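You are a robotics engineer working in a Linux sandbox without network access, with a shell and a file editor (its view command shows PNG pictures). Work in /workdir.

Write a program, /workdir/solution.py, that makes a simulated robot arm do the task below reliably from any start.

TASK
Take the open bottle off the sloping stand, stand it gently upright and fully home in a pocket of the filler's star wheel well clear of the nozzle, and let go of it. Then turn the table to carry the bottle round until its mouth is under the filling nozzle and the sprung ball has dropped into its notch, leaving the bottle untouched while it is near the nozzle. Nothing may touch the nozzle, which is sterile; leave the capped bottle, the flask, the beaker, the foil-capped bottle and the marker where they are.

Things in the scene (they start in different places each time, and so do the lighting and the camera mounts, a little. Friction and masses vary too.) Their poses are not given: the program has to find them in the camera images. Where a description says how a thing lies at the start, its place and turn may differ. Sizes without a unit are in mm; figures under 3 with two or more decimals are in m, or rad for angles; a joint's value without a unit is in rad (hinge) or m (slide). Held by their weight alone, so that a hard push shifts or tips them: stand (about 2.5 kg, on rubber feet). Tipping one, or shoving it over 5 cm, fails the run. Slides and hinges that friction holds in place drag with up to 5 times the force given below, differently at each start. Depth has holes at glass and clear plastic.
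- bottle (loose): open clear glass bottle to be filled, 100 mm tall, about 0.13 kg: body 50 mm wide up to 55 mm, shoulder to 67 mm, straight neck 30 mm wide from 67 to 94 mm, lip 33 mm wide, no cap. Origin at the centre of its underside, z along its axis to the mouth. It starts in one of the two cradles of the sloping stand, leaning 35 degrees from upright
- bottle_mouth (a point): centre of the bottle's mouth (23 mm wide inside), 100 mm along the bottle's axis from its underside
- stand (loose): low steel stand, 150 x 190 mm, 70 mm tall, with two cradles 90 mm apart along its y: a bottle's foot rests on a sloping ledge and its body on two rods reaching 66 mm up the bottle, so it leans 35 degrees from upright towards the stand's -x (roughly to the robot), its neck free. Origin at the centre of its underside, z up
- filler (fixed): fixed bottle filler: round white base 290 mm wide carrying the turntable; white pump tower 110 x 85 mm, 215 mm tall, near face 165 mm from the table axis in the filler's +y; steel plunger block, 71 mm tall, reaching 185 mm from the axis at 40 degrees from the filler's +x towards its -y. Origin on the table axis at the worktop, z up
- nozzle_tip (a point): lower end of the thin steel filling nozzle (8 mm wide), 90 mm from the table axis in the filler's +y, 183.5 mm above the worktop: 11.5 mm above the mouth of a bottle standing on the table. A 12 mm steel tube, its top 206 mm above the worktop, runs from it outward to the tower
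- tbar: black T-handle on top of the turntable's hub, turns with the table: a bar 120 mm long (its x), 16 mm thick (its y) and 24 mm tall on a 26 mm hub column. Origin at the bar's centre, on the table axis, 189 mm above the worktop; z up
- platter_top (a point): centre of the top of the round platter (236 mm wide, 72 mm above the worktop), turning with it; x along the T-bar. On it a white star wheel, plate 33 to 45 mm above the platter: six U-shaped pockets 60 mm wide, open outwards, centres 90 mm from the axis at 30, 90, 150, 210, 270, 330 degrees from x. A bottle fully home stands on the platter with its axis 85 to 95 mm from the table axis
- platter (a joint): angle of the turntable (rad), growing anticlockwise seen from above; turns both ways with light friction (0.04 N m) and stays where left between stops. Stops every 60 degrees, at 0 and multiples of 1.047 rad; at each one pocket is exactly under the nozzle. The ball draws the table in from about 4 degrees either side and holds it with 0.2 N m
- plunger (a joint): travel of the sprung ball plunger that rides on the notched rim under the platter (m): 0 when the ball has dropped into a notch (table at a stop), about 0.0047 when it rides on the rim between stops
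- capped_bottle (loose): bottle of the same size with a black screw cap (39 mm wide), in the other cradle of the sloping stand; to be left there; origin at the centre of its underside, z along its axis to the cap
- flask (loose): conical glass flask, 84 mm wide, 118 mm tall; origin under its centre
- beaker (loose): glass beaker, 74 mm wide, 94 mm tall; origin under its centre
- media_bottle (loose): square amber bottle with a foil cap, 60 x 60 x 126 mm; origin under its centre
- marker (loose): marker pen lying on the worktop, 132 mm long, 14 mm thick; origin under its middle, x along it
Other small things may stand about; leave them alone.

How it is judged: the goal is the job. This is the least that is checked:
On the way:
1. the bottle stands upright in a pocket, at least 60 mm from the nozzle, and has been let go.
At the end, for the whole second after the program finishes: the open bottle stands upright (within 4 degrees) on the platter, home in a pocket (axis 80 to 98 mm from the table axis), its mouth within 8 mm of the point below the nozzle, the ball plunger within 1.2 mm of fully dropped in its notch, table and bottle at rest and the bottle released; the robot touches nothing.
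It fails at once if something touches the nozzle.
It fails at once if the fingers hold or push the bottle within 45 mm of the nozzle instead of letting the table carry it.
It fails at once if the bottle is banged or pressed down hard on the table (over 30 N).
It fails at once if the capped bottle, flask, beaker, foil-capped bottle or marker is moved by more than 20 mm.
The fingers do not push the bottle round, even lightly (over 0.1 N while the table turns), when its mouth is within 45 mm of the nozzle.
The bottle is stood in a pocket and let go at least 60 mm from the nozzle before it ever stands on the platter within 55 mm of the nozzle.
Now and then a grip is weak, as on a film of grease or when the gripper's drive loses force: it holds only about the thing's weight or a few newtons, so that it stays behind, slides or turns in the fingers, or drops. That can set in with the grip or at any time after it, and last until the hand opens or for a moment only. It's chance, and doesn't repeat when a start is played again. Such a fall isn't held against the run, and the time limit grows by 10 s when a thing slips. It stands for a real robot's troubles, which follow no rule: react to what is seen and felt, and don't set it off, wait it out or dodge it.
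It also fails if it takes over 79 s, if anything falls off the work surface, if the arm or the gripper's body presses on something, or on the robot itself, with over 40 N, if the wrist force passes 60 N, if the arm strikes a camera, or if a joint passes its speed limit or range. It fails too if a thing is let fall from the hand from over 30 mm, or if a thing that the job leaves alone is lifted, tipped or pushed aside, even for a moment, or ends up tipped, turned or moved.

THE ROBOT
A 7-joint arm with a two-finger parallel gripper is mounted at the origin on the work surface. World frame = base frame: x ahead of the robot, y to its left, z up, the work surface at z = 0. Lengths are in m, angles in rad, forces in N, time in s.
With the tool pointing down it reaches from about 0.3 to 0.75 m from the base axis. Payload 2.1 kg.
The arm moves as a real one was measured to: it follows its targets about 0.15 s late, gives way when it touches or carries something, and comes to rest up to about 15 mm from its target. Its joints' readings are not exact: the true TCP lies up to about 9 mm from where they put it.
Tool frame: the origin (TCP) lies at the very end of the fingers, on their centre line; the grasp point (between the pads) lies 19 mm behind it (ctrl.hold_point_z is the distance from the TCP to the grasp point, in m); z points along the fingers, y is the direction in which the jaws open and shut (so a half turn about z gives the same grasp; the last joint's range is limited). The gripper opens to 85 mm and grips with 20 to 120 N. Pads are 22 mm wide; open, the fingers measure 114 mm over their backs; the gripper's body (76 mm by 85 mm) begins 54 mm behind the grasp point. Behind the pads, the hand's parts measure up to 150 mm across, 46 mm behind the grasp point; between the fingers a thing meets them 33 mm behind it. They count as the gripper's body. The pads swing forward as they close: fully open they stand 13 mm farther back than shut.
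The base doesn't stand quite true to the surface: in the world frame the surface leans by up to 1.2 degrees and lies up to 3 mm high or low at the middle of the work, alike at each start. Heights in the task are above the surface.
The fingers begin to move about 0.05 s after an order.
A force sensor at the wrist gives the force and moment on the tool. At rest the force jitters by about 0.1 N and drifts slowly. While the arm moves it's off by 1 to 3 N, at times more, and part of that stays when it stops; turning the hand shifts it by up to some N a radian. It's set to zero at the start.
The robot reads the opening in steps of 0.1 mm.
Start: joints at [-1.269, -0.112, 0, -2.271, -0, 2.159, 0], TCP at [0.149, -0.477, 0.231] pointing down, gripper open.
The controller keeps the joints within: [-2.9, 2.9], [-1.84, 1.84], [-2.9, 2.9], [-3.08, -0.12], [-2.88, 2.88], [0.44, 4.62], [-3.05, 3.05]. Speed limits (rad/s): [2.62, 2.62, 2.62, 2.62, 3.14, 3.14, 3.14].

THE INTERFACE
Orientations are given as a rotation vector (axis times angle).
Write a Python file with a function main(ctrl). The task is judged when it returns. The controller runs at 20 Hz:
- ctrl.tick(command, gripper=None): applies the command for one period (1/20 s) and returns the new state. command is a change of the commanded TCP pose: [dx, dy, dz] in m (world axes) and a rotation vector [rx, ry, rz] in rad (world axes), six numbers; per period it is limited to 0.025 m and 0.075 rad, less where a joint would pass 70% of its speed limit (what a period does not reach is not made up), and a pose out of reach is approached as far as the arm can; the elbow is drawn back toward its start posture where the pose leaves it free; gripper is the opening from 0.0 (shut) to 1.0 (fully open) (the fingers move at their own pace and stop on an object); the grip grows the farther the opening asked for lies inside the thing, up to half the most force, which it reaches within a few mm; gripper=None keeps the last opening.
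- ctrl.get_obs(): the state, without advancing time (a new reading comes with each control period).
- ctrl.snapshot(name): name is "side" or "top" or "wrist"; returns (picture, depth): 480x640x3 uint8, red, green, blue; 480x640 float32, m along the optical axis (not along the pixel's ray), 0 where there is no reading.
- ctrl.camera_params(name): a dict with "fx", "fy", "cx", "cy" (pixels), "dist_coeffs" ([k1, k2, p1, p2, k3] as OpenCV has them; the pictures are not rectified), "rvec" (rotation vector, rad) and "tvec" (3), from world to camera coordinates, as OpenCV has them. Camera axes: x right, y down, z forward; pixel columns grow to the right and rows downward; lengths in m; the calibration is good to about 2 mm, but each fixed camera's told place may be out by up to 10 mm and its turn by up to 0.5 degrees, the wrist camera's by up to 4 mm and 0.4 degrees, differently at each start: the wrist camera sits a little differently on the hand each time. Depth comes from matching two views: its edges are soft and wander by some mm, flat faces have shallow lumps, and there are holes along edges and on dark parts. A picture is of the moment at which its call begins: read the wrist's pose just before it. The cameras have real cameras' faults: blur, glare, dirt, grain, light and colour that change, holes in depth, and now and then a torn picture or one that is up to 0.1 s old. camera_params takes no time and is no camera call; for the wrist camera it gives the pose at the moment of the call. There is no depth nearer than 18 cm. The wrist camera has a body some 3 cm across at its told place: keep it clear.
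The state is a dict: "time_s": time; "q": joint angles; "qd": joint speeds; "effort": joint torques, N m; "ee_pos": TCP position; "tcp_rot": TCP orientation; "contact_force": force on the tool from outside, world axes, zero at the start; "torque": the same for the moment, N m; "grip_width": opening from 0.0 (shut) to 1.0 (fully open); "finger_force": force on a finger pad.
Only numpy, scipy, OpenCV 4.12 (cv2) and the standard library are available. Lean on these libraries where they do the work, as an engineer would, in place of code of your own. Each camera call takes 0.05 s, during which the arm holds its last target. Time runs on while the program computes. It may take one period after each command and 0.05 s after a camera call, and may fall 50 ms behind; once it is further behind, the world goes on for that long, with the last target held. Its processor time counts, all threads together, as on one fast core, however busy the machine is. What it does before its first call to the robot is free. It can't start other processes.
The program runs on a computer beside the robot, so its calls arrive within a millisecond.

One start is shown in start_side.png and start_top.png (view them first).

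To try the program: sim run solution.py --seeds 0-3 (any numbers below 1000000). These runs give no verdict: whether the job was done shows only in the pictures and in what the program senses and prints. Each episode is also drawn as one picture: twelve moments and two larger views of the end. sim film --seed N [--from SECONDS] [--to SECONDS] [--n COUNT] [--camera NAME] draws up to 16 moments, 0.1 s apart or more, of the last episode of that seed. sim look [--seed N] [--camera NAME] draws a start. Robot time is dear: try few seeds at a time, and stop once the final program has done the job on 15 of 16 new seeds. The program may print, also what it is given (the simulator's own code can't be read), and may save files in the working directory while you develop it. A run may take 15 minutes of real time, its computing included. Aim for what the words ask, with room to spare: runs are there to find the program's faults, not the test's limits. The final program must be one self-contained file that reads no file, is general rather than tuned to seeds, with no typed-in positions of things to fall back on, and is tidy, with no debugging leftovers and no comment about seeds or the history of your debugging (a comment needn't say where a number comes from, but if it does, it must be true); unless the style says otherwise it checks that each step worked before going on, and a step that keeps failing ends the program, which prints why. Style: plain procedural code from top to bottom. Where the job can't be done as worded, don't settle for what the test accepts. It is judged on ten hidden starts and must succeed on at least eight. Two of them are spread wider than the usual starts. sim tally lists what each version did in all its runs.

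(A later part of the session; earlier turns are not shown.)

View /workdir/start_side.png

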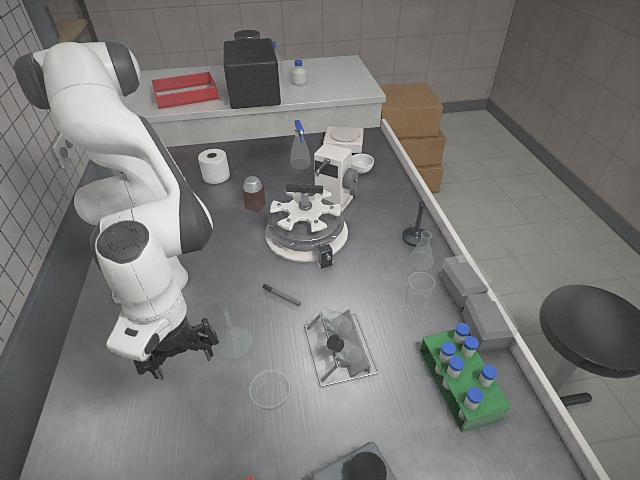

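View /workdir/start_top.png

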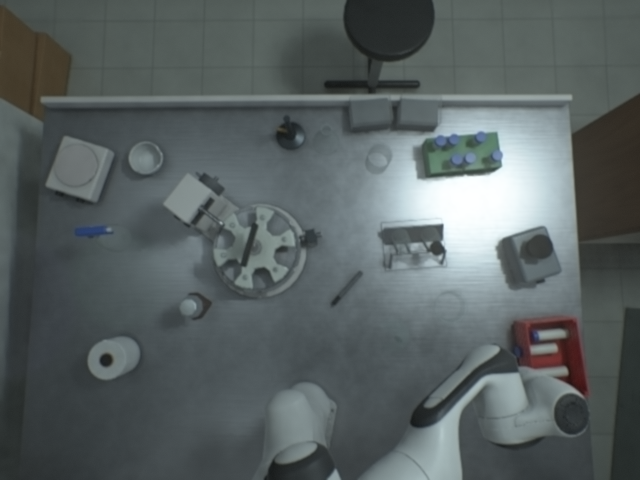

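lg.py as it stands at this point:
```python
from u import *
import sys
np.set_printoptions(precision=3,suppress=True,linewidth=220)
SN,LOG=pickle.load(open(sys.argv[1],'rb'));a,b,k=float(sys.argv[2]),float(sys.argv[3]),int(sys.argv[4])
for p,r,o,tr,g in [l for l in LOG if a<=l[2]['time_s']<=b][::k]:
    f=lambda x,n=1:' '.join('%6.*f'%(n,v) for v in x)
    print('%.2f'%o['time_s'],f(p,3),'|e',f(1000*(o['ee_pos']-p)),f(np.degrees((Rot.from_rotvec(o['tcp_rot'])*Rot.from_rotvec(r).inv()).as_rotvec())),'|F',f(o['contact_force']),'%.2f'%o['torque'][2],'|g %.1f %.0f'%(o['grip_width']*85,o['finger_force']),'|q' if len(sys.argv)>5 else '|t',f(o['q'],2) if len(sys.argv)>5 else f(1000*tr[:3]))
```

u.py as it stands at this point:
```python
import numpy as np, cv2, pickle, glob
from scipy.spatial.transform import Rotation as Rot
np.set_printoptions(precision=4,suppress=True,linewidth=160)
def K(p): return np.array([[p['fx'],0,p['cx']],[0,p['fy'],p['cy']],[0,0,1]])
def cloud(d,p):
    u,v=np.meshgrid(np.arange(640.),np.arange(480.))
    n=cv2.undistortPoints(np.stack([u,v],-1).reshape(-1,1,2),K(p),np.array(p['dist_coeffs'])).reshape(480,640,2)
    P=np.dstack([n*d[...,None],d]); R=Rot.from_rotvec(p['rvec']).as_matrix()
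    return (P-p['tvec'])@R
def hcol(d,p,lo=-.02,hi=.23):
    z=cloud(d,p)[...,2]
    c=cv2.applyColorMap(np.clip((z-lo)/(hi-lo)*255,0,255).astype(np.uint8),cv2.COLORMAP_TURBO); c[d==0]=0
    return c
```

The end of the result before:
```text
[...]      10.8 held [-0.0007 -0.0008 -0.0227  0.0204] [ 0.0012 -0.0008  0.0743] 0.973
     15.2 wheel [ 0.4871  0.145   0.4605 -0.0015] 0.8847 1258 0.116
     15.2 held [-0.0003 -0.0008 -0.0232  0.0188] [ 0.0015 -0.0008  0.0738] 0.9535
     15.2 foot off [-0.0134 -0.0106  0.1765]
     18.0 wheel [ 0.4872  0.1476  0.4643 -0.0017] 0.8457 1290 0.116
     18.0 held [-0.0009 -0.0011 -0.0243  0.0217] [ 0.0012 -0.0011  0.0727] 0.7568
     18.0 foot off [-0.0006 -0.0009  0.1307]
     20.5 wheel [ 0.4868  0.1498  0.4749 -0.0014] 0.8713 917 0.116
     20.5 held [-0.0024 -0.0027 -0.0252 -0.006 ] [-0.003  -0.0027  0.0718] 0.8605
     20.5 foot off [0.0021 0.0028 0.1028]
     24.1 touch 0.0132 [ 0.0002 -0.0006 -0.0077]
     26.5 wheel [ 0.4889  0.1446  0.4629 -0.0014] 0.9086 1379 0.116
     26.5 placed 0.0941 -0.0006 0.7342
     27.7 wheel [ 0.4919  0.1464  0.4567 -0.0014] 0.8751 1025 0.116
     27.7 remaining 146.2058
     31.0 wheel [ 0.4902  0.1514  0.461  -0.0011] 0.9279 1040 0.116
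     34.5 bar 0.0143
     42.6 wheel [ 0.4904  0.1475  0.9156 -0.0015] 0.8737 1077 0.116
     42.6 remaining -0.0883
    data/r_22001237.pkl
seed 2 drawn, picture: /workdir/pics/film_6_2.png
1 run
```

```bash
cd /workdir; python3 lg.py data/r_22001237.pkl 15 42 4; cat > sn.py <<'E'
from u import *
import sys
SN,LOG=pickle.load(open(sys.argv[1],'rb'));T=[]
for t,n,im,d,p,o,sh in SN:
    if float(sys.argv[2])<=t<=float(sys.argv[3]):
        I=im[...,::-1].copy();I[d==0,2]=np.maximum(I[d==0,2],110);I[d==0,0]//=2
        cv2.putText(I,'%.1f %s'%(t,n),(5,20),0,.6,(0,255,0),2);T.append(I)
while len(T)%3:T.append(T[0]*0)
cv2.imwrite('m.png',np.vstack([np.hstack(T[i:i+3]) for i in range(0,len(T),3)]))
E
python3 sn.py data/r_22001237.pkl 8.5 27
```

View /workdir/m.png

View /workdir/pics/film_6_2.png

```text
15.01  0.472  0.048  0.254 |e   -4.8    2.4    2.6   -0.8    1.9    2.4 |F   -0.2   -0.1   -1.0 0.00 |g 28.2 59 |t   -3.3    4.1    4.4
15.21  0.472  0.048  0.254 |e   -4.9    1.3    2.8   -0.5    1.9    2.1 |F   -0.1   -0.3   -1.1 0.01 |g 28.2 59 |t   -3.3    4.1    4.4
15.46  0.472  0.048  0.251 |e   -4.9    1.8    5.2   -0.3    1.8    1.7 |F   -0.2   -0.3   -0.6 0.00 |g 28.2 59 |t   -1.8    3.5    3.4
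15.66  0.473  0.051  0.240 |e   -5.2    0.2    9.3    0.1    1.3    0.8 |F    0.1   -0.4   -0.7 0.01 |g 28.2 59 |t   -0.4    2.7    2.5
15.86  0.475  0.055  0.226 |e   -6.2    0.6   10.1    0.5    0.7    0.1 |F   -0.3   -0.3   -0.4 0.01 |g 28.2 59 |t    1.2    2.1    1.5
16.06  0.476  0.059  0.214 |e   -4.7    1.0    6.4    0.6    0.4   -0.2 |F   -0.2   -0.0   -1.1 0.01 |g 28.2 59 |t    2.8    1.2    0.8
16.26  0.476  0.060  0.209 |e   -1.9    1.3    0.9    0.4    0.2   -0.1 |F   -0.1   -0.3   -1.7 0.01 |g 28.2 59 |t    3.7    0.6    0.7
16.46  0.476  0.060  0.209 |e   -0.6    1.1   -0.6    0.3    0.1    0.1 |F   -0.3   -0.3   -1.4 0.00 |g 28.2 59 |t    3.8    0.5    0.8
16.66  0.476  0.060  0.209 |e   -0.3    0.6   -0.3    0.1    0.0    0.1 |F   -0.0   -0.2   -1.2 0.00 |g 28.2 59 |t    4.1   -0.1    1.1
16.86  0.476  0.060  0.209 |e   -0.2    0.3   -0.1   -0.1   -0.0    0.0 |F   -0.4   -0.5   -1.1 0.00 |g 28.2 59 |t    4.2   -0.4    1.2
17.06  0.476  0.060  0.209 |e   -0.1   -0.1    0.1   -0.1   -0.0   -0.0 |F   -0.1   -0.4   -1.1 0.00 |g 28.2 59 |t    4.3   -0.5    1.2
17.26  0.476  0.060  0.209 |e   -0.0   -0.3    0.2   -0.0   -0.1   -0.1 |F   -0.3   -0.3   -1.0 0.00 |g 28.2 59 |t    4.3   -0.4    1.2
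17.46  0.476  0.060  0.209 |e   -0.0   -0.1    0.3    0.0   -0.1   -0.0 |F   -0.3   -0.4   -1.3 0.01 |g 28.2 59 |t    4.3   -0.2    1.0
17.66  0.476  0.060  0.209 |e   -0.0    0.1    0.4    0.0   -0.1    0.1 |F   -0.3   -0.4   -1.3 0.01 |g 28.2 59 |t    4.3   -0.2    0.8
17.86  0.476  0.060  0.209 |e    0.0    0.0    0.5   -0.0   -0.1    0.0 |F   -0.3   -0.3   -1.2 -0.00 |g 28.2 59 |t    4.3   -0.2    0.5
18.11  0.476  0.060  0.209 |e   -0.0   -0.0    0.4   -0.0   -0.1   -0.0 |F   -0.2   -0.3   -1.2 0.00 |g 28.2 59 |t    4.3   -0.2    0.4
18.31  0.477  0.060  0.202 |e   -0.5   -0.3    6.1   -0.1    0.1   -0.1 |F    0.1   -0.1   -0.3 0.00 |g 28.2 59 |t    4.4   -0.2    0.3
18.51  0.477  0.061  0.188 |e   -1.1   -0.5    8.8   -0.1    0.3   -0.1 |F    0.2    0.3   -1.4 0.00 |g 28.2 59 |t    4.5   -0.2   -0.2
18.71  0.477  0.061  0.181 |e   -0.7   -0.2    0.4   -0.0    0.4   -0.1 |F   -0.2   -0.2   -1.5 0.01 |g 28.2 59 |t    4.8   -0.1   -0.5
18.91  0.477  0.061  0.181 |e    0.7    0.1   -2.8    0.0    0.3   -0.0 |F   -0.0   -0.3   -1.1 -0.01 |g 28.2 59 |t    4.7   -0.1   -0.0
19.11  0.477  0.061  0.181 |e    1.2    0.3   -2.6    0.0    0.1   -0.0 |F   -0.1   -0.2   -1.0 -0.01 |g 28.2 59 |t    4.2   -0.2    1.6
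19.31  0.477  0.061  0.181 |e    1.5    0.3   -2.4    0.0    0.1    0.0 |F   -0.2   -0.2   -1.1 -0.00 |g 28.2 59 |t    3.4   -0.4    3.2
19.51  0.477  0.061  0.181 |e    2.1    0.3   -0.8    0.0   -0.1    0.0 |F   -0.1   -0.3   -1.2 0.01 |g 28.2 59 |t    2.4   -0.6    4.3
19.71  0.477  0.061  0.181 |e    2.5    0.4    0.7    0.0   -0.3    0.0 |F   -0.4   -0.5   -0.9 0.00 |g 28.2 59 |t    1.0   -0.8    4.3
19.91  0.477  0.061  0.181 |e    2.1    0.3    0.4    0.0   -0.3    0.0 |F   -0.4   -0.4   -1.3 0.01 |g 28.2 59 |t   -0.5   -1.0    3.9
20.11  0.477  0.061  0.181 |e    1.4    0.2   -0.2    0.0   -0.2    0.0 |F   -0.3   -0.3   -1.3 0.01 |g 28.2 59 |t   -1.5   -1.2    3.8
20.31  0.477  0.061  0.181 |e    1.2    0.2   -0.4    0.0   -0.1    0.0 |F   -0.2   -0.4   -1.1 0.00 |g 28.2 59 |t   -2.3   -1.3    4.0
20.56  0.477  0.061  0.181 |e    1.1    0.2   -0.2    0.0   -0.2    0.0 |F   -0.2   -0.3   -1.1 0.00 |g 28.2 59 |t   -2.5   -1.3    4.1
20.76  0.477  0.060  0.173 |e   -0.2    0.6    6.4   -0.0    0.0   -0.2 |F    0.2    0.1   -0.5 0.00 |g 28.2 59 |t   -2.8   -1.4    4.1
20.96  0.476  0.059  0.160 |e   -2.8   -0.8   12.4   -0.2    0.1   -0.6 |F    2.4   -1.1    0.2 -0.00 |g 28.2 59 |t   -2.2   -1.2    3.3
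21.16  0.476  0.059  0.158 |e   -2.9   -1.8    4.4   -0.2    0.0   -0.7 |F    1.4   -0.8   -1.2 -0.00 |g 28.2 59 |t   -2.0   -1.1    2.8
21.36  0.476  0.059  0.158 |e   -2.8   -1.4    2.5   -0.2    0.1   -0.6 |F    1.1   -1.0   -0.9 0.01 |g 28.2 59 |t   -0.7   -0.4    1.5
21.56  0.476  0.059  0.158 |e   -2.7   -1.2    2.3   -0.2    0.1   -0.6 |F    0.6   -0.9   -0.8 0.01 |g 28.2 59 |t    1.0    0.4    0.1
21.76  0.476  0.059  0.158 |e   -2.4   -0.1    0.6   -0.2    0.1   -0.5 |F    0.3   -0.5   -0.8 0.01 |g 28.2 59 |t    2.5    0.9   -1.0
21.96  0.476  0.059  0.158 |e   -2.1   -0.2   -1.2   -0.2    0.1   -0.1 |F   -0.2   -0.7   -1.0 0.02 |g 28.2 59 |t    3.9    0.9   -0.9
22.16  0.476  0.059  0.158 |e   -1.1   -1.0   -1.3   -0.2   -0.0    0.3 |F   -0.4   -0.6   -0.9 0.01 |g 28.2 59 |t    5.0    1.2   -0.1
22.36  0.476  0.059  0.158 |e   -0.6   -1.0   -1.1   -0.1   -0.1    0.3 |F   -0.2   -0.3   -1.0 -0.00 |g 28.2 59 |t    5.5    1.8    0.7
22.56  0.476  0.059  0.158 |e   -0.5   -0.9   -1.1   -0.1   -0.1    0.3 |F   -0.2   -0.4   -1.1 0.00 |g 28.2 59 |t    5.8    2.4    1.3
22.76  0.476  0.059  0.158 |e    0.2   -0.9   -0.5   -0.1   -0.2    0.3 |F   -0.4   -0.6   -0.9 -0.00 |g 28.2 59 |t    6.0    2.8    1.8
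22.96  0.476  0.059  0.158 |e    0.8   -0.9    0.0   -0.1   -0.3    0.3 |F   -0.5   -0.3   -1.1 0.01 |g 28.2 59 |t    6.0    2.8    1.8
23.16  0.476  0.059  0.157 |e    0.8   -0.8    1.2   -0.1   -0.3    0.3 |F   -0.3   -0.4   -0.9 0.01 |g 28.2 59 |t    5.7    3.1    1.8
23.36  0.476  0.059  0.154 |e    0.4   -0.7    2.7   -0.1   -0.2    0.3 |F   -0.1   -0.1   -0.8 0.02 |g 28.2 59 |t    5.5    3.3    1.8
23.56  0.476  0.059  0.152 |e   -0.5   -0.7    2.5   -0.1    0.1    0.3 |F    0.0   -0.5   -0.9 0.00 |g 28.2 59 |t    5.5    3.5    1.8
23.76  0.476  0.059  0.150 |e   -0.6   -0.6    2.6   -0.1    0.3    0.3 |F   -0.3   -0.1   -0.9 -0.00 |g 28.2 59 |t    5.7    3.7    1.8
23.96  0.476  0.059  0.147 |e    0.1   -0.6    3.1   -0.1    0.2    0.3 |F   -0.7   -0.6    0.6 0.01 |g 28.2 59 |t    5.8    3.9    1.8
24.16  0.476  0.059  0.145 |e    0.2   -0.6    5.5   -0.1    0.2    0.3 |F   -1.4   -0.8    2.9 0.03 |g 28.2 59 |t    5.8    4.1    1.8
24.41  0.476  0.059  0.145 |e    0.2   -0.6    5.4   -0.1    0.2    0.3 |F   -1.5   -0.9    3.3 0.03 |g 28.2 60 |t    5.8    4.1    1.8
24.61  0.476  0.059  0.145 |e    1.3    0.0    3.1   -0.0    0.1    0.3 |F   -0.1   -0.4   -0.1 0.00 |g 56.2 0 |t    5.8    4.1    1.8
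24.81  0.476  0.059  0.145 |e    1.5    0.0    2.2   -0.0    0.1    0.3 |F   -0.2   -0.4    0.1 -0.00 |g 60.0 0 |t    5.8    4.1    1.8
25.01  0.476  0.059  0.153 |e    1.8    0.1   -6.1   -0.0    0.1    0.3 |F   -0.5   -0.2   -0.1 0.01 |g 60.0 0 |t    5.8    4.1    1.8
25.21  0.476  0.059  0.177 |e    9.9    1.0  -18.7    0.1   -1.3    0.3 |F    0.1   -0.1   -1.0 0.01 |g 60.0 0 |t    5.8    4.1    1.8
25.41  0.476  0.059  0.211 |e   13.7    1.1  -21.7    0.1   -2.0    0.3 |F   -0.4    0.2   -0.7 0.00 |g 60.0 0 |t    5.8    4.1    1.8
25.61  0.476  0.059  0.246 |e   12.9    0.8  -17.9    0.0   -2.2    0.2 |F   -0.3   -0.2    0.3 0.01 |g 60.0 0 |t    5.8    4.1    1.8
25.81  0.476  0.059  0.276 |e   11.5    0.4  -12.7   -0.0   -2.4    0.2 |F   -0.5   -0.2    0.5 0.01 |g 60.0 0 |t    5.8    4.1    1.8
26.01  0.476  0.059  0.293 |e   10.8    0.2   -5.9   -0.1   -2.3    0.1 |F   -0.2   -0.4    0.6 0.01 |g 60.0 0 |t    5.8    4.1    1.8
26.21  0.476  0.059  0.295 |e   10.4    0.2   -0.3   -0.1   -2.1    0.1 |F   -0.3   -0.5    0.6 0.00 |g 72.7 0 |t    5.8    4.1    1.8
26.41  0.476  0.059  0.295 |e    9.8    0.1   -0.5   -0.1   -2.0    0.1 |F   -0.4   -0.5    0.0 0.01 |g 85.0 0 |t    5.8    4.1    1.8
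26.66  0.477  0.062  0.295 |e    9.2   -3.3   -1.0   -0.1   -2.0    1.7 |F   -0.2   -0.6   -0.0 0.01 |g 85.0 0 |t    5.8    4.1    1.8
26.86  0.481  0.088  0.299 |e    5.3  -17.0   -2.3    0.1   -2.5    8.3 |F   -0.6   -2.2   -0.6 0.01 |g 85.0 0 |t    5.8    4.1    1.8
27.06  0.486  0.123  0.303 |e    2.7  -14.8   -0.6    0.0   -3.0   10.9 |F   -0.6    1.0    0.1 0.01 |g 85.0 0 |t    5.8    4.1    1.8
27.26  0.489  0.144  0.306 |e    4.6   -4.4   -0.4    0.0   -2.7    7.2 |F   -0.8    1.0   -0.3 0.01 |g 85.0 0 |t    5.8    4.1    1.8
27.46  0.489  0.145  0.306 |e    8.0    1.4   -1.0    0.2   -2.2    2.2 |F   -0.7   -0.8   -0.3 0.01 |g 85.0 0 |t    5.8    4.1    1.8
27.66  0.489  0.145  0.306 |e    8.1    0.6   -1.0    0.3   -2.0    1.3 |F   -0.8   -0.8    0.1 0.01 |g 85.0 0 |t    5.8    4.1    1.8
27.91  0.489  0.145  0.306 |e    8.2    0.2   -0.2    0.3   -2.0    0.1 |F   -0.7   -0.7    0.4 0.01 |g 65.9 0 |t    5.8    4.1    1.8
28.11  0.489  0.145  0.303 |e    7.7    1.8    2.2    0.5   -2.0   -4.0 |F   -1.0   -0.5    0.5 0.02 |g 50.0 0 |t    5.8    4.1    1.8
28.31  0.489  0.145  0.298 |e    7.5    2.2    4.1    0.6   -1.7   -6.9 |F   -1.0   -0.8    0.1 0.01 |g 50.0 0 |t    5.8    4.1    1.8
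28.51  0.488  0.146  0.292 |e    7.2    2.4    5.5    0.7   -1.2   -9.2 |F   -0.0   -0.5   -0.0 0.01 |g 50.0 0 |t    5.8    4.1    1.8
28.71  0.488  0.147  0.284 |e    5.0    2.8    6.4    0.8   -0.4  -10.9 |F    0.9   -0.7   -0.1 0.02 |g 50.0 0 |t    5.8    4.1    1.8
28.91  0.487  0.147  0.275 |e    2.2    2.9    7.3    0.8    0.4  -12.0 |F   -0.6    0.1    0.1 0.00 |g 50.0 0 |t    5.8    4.1    1.8
29.11  0.487  0.148  0.267 |e    2.0    3.7    7.2    1.1    0.5  -12.3 |F    0.5   -0.4   -0.2 0.01 |g 50.0 0 |t    5.8    4.1    1.8
29.31  0.487  0.149  0.258 |e    2.3    3.9    6.8    1.2    0.5  -12.0 |F    0.0    0.2   -0.3 0.01 |g 50.0 0 |t    5.8    4.1    1.8
29.51  0.486  0.149  0.251 |e    2.4    4.1    6.4    1.3    0.4  -10.9 |F    0.7    0.8    0.5 -0.01 |g 50.0 0 |t    5.8    4.1    1.8
29.71  0.486  0.150  0.245 |e    2.5    4.2    5.8    1.3    0.3   -9.1 |F   -0.7    0.9    0.5 0.00 |g 50.0 0 |t    5.8    4.1    1.8
29.91  0.486  0.150  0.241 |e    2.5    4.3    5.0    1.3    0.2   -6.9 |F   -0.5    0.5   -0.5 -0.00 |g 50.0 0 |t    5.8    4.1    1.8
30.11  0.486  0.150  0.238 |e    2.5    4.4    4.1    1.3    0.1   -4.3 |F   -0.1    0.6   -0.0 -0.01 |g 50.0 0 |t    5.8    4.1    1.8
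30.31  0.486  0.150  0.238 |e    2.5    4.6    3.4    1.3    0.1   -2.0 |F   -0.1    0.7    0.1 -0.01 |g 50.0 0 |t    5.8    4.1    1.8
30.51  0.486  0.150  0.238 |e    2.7    4.3    3.3    1.2    0.0   -1.3 |F   -0.2    0.9    0.2 -0.00 |g 50.0 0 |t    4.6    2.0    0.2
30.71  0.486  0.150  0.238 |e    1.6    1.9    1.4    0.2   -0.0   -0.1 |F   -0.6    0.8    0.1 -0.01 |g 50.0 0 |t    3.2   -0.1   -1.4
30.91  0.486  0.150  0.238 |e    0.4    0.3   -0.4   -0.4    0.0    0.5 |F   -0.2    0.7   -0.1 -0.01 |g 50.0 0 |t    2.5   -0.8   -1.7
31.16  0.486  0.150  0.238 |e    0.2    0.2   -0.7   -0.5    0.0    0.6 |F   -0.1    0.9    0.1 -0.01 |g 50.0 0 |t    2.5   -0.8   -1.7
31.36  0.486  0.150  0.237 |e    0.1    0.1    0.5   -0.5    0.0    0.6 |F   -0.1    0.8    0.2 -0.00 |g 50.0 0 |t    2.5   -0.9   -1.6
31.56  0.486  0.151  0.228 |e   -0.8   -0.5    6.3   -0.4    0.0    0.6 |F   -0.4    0.8    0.3 -0.01 |g 50.0 0 |t    2.5   -0.9   -1.5
31.76  0.486  0.151  0.213 |e   -1.5   -1.0    8.0   -0.4   -0.0    0.6 |F   -0.1    0.5    0.0 -0.01 |g 50.0 0 |t    2.9   -0.7   -1.8
31.96  0.486  0.152  0.200 |e   -0.9   -1.1    5.3   -0.4    0.0    0.7 |F   -0.3    1.2   -0.7 -0.01 |g 50.0 0 |t    3.3   -0.5   -1.7
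32.16  0.486  0.152  0.193 |e    0.2   -0.8    1.0   -0.4    0.0    0.7 |F   -0.2    1.3   -0.2 -0.01 |g 50.0 0 |t    3.5   -0.2   -1.3
32.36  0.486  0.152  0.192 |e    1.0   -0.5   -1.0   -0.3   -0.1    0.7 |F   -0.1    1.1    0.3 0.01 |g 50.0 0 |t    3.5   -0.2   -1.3
32.56  0.486  0.152  0.192 |e    1.2   -0.4   -0.9   -0.3   -0.1    0.7 |F   -0.2    1.0    0.1 -0.00 |g 50.0 0 |t    2.8    0.0   -0.7
32.76  0.486  0.152  0.192 |e    1.2   -0.7   -0.9   -0.3   -0.1    0.7 |F   -0.4    0.9    0.2 -0.01 |g 50.0 0 |t    2.1    0.3   -0.2
32.96  0.486  0.152  0.192 |e    1.4   -1.2   -1.0   -0.2   -0.1    0.5 |F   -0.4    0.9    0.0 -0.00 |g 50.0 0 |t    1.3    0.9    0.4
33.16  0.486  0.152  0.192 |e    1.1   -0.4   -1.0    0.0    0.0    0.1 |F   -0.3    0.7    0.1 -0.01 |g 50.0 0 |t    0.6    1.4    1.0
33.36  0.486  0.152  0.192 |e    1.0   -0.1   -1.0    0.1    0.0   -0.2 |F   -0.3    0.9    0.0 -0.01 |g 50.0 0 |t   -0.1    1.6    1.5
33.56  0.486  0.152  0.192 |e    1.0   -0.1   -0.9    0.1    0.0   -0.3 |F   -0.1    0.9    0.0 -0.01 |g 50.0 0 |t   -0.7    1.7    2.1
33.76  0.486  0.152  0.192 |e    1.2   -0.1   -0.3    0.1   -0.1   -0.3 |F   -0.4    0.7    0.1 -0.00 |g 50.0 0 |t   -1.3    1.7    2.6
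33.96  0.486  0.152  0.192 |e    1.3   -0.0    0.3    0.2   -0.1   -0.3 |F   -0.3    0.7    0.1 -0.00 |g 50.0 0 |t   -1.7    1.8    2.6
34.16  0.486  0.152  0.192 |e    1.4   -0.0    0.3    0.2   -0.1   -0.3 |F   -0.2    0.9   -0.2 -0.00 |g 29.3 0 |t   -1.7    1.8    2.6
34.36  0.486  0.152  0.192 |e    1.4    0.8    0.6    0.2   -0.2   -0.2 |F    2.4    0.5   -2.2 0.24 |g 14.3 63 |t   -1.7    1.8    2.6
34.56  0.486  0.152  0.192 |e    1.4    0.8    0.6   -0.3   -0.3   -0.3 |F    2.5    0.3   -1.8 0.24 |g 14.3 63 |t   -1.7    1.8    2.6
34.76  0.486  0.152  0.192 |e    1.4    0.7    0.6   -0.3   -0.3   -1.1 |F    2.3    0.8   -1.9 0.23 |g 14.3 63 |t   -1.7    1.8    2.6
34.96  0.486  0.152  0.192 |e    1.4    0.7    0.6   -0.2   -0.3   -2.7 |F    2.3    0.8   -1.9 -0.08 |g 14.3 63 |t   -1.7    1.8    2.6
35.16  0.486  0.152  0.192 |e    1.4    0.7    0.6   -0.2   -0.3   -4.3 |F    2.2    1.2   -2.2 -0.35 |g 14.3 63 |t   -1.7    1.8    2.6
35.36  0.486  0.152  0.192 |e    1.4    0.8    0.6   -0.2   -0.3   -5.3 |F    2.0    2.8   -2.5 -0.37 |g 14.3 63 |t   -1.7    1.8    2.6
35.56  0.486  0.152  0.192 |e    1.4    0.9    0.6   -0.1   -0.3   -5.9 |F    2.0    2.9   -3.2 -0.36 |g 14.3 63 |t   -1.7    1.8    2.6
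35.76  0.486  0.152  0.192 |e    1.4    1.0    0.6   -0.1   -0.3   -6.5 |F    2.5    2.5   -3.5 -0.35 |g 14.3 63 |t   -1.7    1.8    2.6
35.96  0.486  0.152  0.192 |e    1.3    1.2    0.6   -0.0   -0.3   -7.1 |F    1.9    3.0   -3.5 -0.36 |g 14.3 63 |t   -1.7    1.8    2.6
36.16  0.486  0.152  0.192 |e    1.3    1.4    0.6    0.0   -0.3   -7.3 |F    1.6    4.1   -3.2 -0.12 |g 14.3 63 |t   -1.7    1.8    2.6
36.36  0.486  0.152  0.192 |e    1.2    1.6    0.6    0.1   -0.3   -8.3 |F    0.9    3.3   -2.2 -0.36 |g 14.3 63 |t   -1.7    1.8    2.6
36.56  0.486  0.152  0.192 |e    1.1    1.8    0.6    0.2   -0.2   -8.4 |F   -0.9    3.5   -0.7 -0.37 |g 14.3 63 |t   -1.7    1.8    2.6
36.76  0.486  0.152  0.192 |e    1.0    2.0    0.6    0.2   -0.2   -8.6 |F   -2.5    2.7    0.5 -0.34 |g 14.3 63 |t   -1.7    1.8    2.6
36.96  0.486  0.152  0.192 |e    0.8    2.1    0.6    0.3   -0.2   -8.8 |F   -2.7    3.2    0.7 -0.36 |g 14.3 63 |t   -1.7    1.8    2.6
37.16  0.486  0.152  0.192 |e    0.6    2.3    0.6    0.3   -0.2   -8.8 |F   -2.5    2.2    0.5 -0.33 |g 14.3 63 |t   -1.7    1.8    2.6
37.36  0.486  0.152  0.192 |e    0.4    2.4    0.6    0.4   -0.2   -8.8 |F   -3.3    3.3    1.6 -0.36 |g 14.3 63 |t   -1.7    1.8    2.6
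37.56  0.486  0.152  0.192 |e    0.2    2.5    0.6    0.4   -0.1   -8.6 |F   -3.9    1.9    1.5 -0.02 |g 14.3 63 |t   -1.7    1.8    2.6
37.76  0.486  0.152  0.192 |e   -0.0    2.5    0.6    0.4   -0.1   -8.7 |F   -3.6    1.9    1.3 -0.33 |g 14.3 63 |t   -1.7    1.8    2.6
37.96  0.486  0.152  0.192 |e   -0.3    2.5    0.6    0.4   -0.1   -8.2 |F   -4.5    1.9    3.0 -0.34 |g 14.3 63 |t   -1.7    1.8    2.6
38.16  0.486  0.152  0.192 |e   -0.5    2.5    0.6    0.4   -0.1   -7.8 |F   -4.7    1.9    2.1 -0.30 |g 14.3 63 |t   -1.7    1.8    2.6
38.36  0.486  0.152  0.192 |e   -0.7    2.4    0.6    0.4   -0.1   -7.4 |F   -4.9    1.7    2.9 -0.32 |g 14.3 63 |t   -1.7    1.8    2.6
38.56  0.486  0.152  0.192 |e   -0.8    2.4    0.6    0.4   -0.1   -6.8 |F   -5.3    1.6    2.6 -0.31 |g 14.3 63 |t   -1.7    1.8    2.6
38.76  0.486  0.152  0.192 |e   -1.0    2.3    0.6    0.4   -0.1   -6.3 |F   -5.9    1.2    2.4 -0.31 |g 14.3 63 |t   -1.7    1.8    2.6
38.96  0.486  0.152  0.192 |e   -1.1    2.2    0.6    0.4   -0.1   -5.6 |F   -5.4    0.5    2.9 -0.29 |g 14.3 63 |t   -1.7    1.8    2.6
39.16  0.486  0.152  0.192 |e   -1.1    2.2    0.6    0.4   -0.1   -4.9 |F   -5.8    0.4    2.9 -0.29 |g 14.3 63 |t   -1.7    1.8    2.6
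39.36  0.486  0.152  0.192 |e   -1.2    2.1    0.6    0.4   -0.1   -4.2 |F   -5.6   -0.2    3.4 -0.30 |g 14.3 63 |t   -1.7    1.8    2.6
39.56  0.486  0.152  0.192 |e   -1.2    2.1    0.6    0.4   -0.1   -3.5 |F   -5.7   -0.2    3.0 -0.27 |g 14.3 63 |t   -1.7    1.8    2.6
39.76  0.486  0.152  0.192 |e   -1.3    2.1    0.6    0.3   -0.1   -2.7 |F   -5.8   -0.6    3.2 -0.12 |g 14.3 63 |t   -1.7    1.8    2.6
39.96  0.486  0.152  0.192 |e   -1.3    2.1    0.6    0.3   -0.1   -2.1 |F   -5.8   -0.8    3.5 -0.08 |g 14.3 63 |t   -1.7    1.8    2.6
40.16  0.486  0.152  0.192 |e   -1.3    2.0    0.6    0.3   -0.1   -0.6 |F   -5.5   -1.3    3.2 -0.05 |g 14.3 63 |t   -1.7    1.8    2.6
40.36  0.486  0.152  0.192 |e   -1.3    2.0    0.6    0.3   -0.1    0.5 |F   -5.5   -1.2    3.2 -0.10 |g 14.3 63 |t   -1.7    1.8    2.6
40.56  0.486  0.152  0.192 |e   -1.3    2.0    0.6    0.3   -0.1    0.5 |F   -5.4   -1.2    3.2 -0.16 |g 14.3 63 |t   -1.7    1.8    2.6
40.81  0.486  0.152  0.192 |e   -1.7    1.9    0.1    0.3   -0.0    0.5 |F   -2.1    0.0    0.1 0.02 |g 27.6 0 |t   -1.7    1.8    2.6
41.01  0.486  0.152  0.192 |e   -1.7    1.9    0.1    0.3   -0.0    0.5 |F   -1.6    0.3    0.3 0.02 |g 49.9 0 |t   -1.7    1.8    2.6
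41.21  0.486  0.152  0.192 |e   -1.7    1.9    0.1    0.3   -0.0    0.5 |F   -1.8    0.1   -0.1 0.02 |g 50.0 0 |t   -1.7    1.8    2.6
41.41  0.486  0.152  0.203 |e   -1.4    2.0   -9.9    0.3   -0.1    0.5 |F   -2.3    0.1   -0.8 0.02 |g 50.0 0 |t   -1.7    1.8    2.6
41.61  0.486  0.152  0.232 |e    3.4    3.6  -20.9    0.6   -1.1    0.5 |F   -1.5    0.0   -0.9 0.02 |g 50.0 0 |t   -1.7    1.8    2.6
41.81  0.486  0.152  0.268 |e    4.1    3.8  -18.5    0.8   -1.5    0.5 |F   -2.1    0.3   -1.0 0.02 |g 50.0 0 |t   -1.7    1.8    2.6
```

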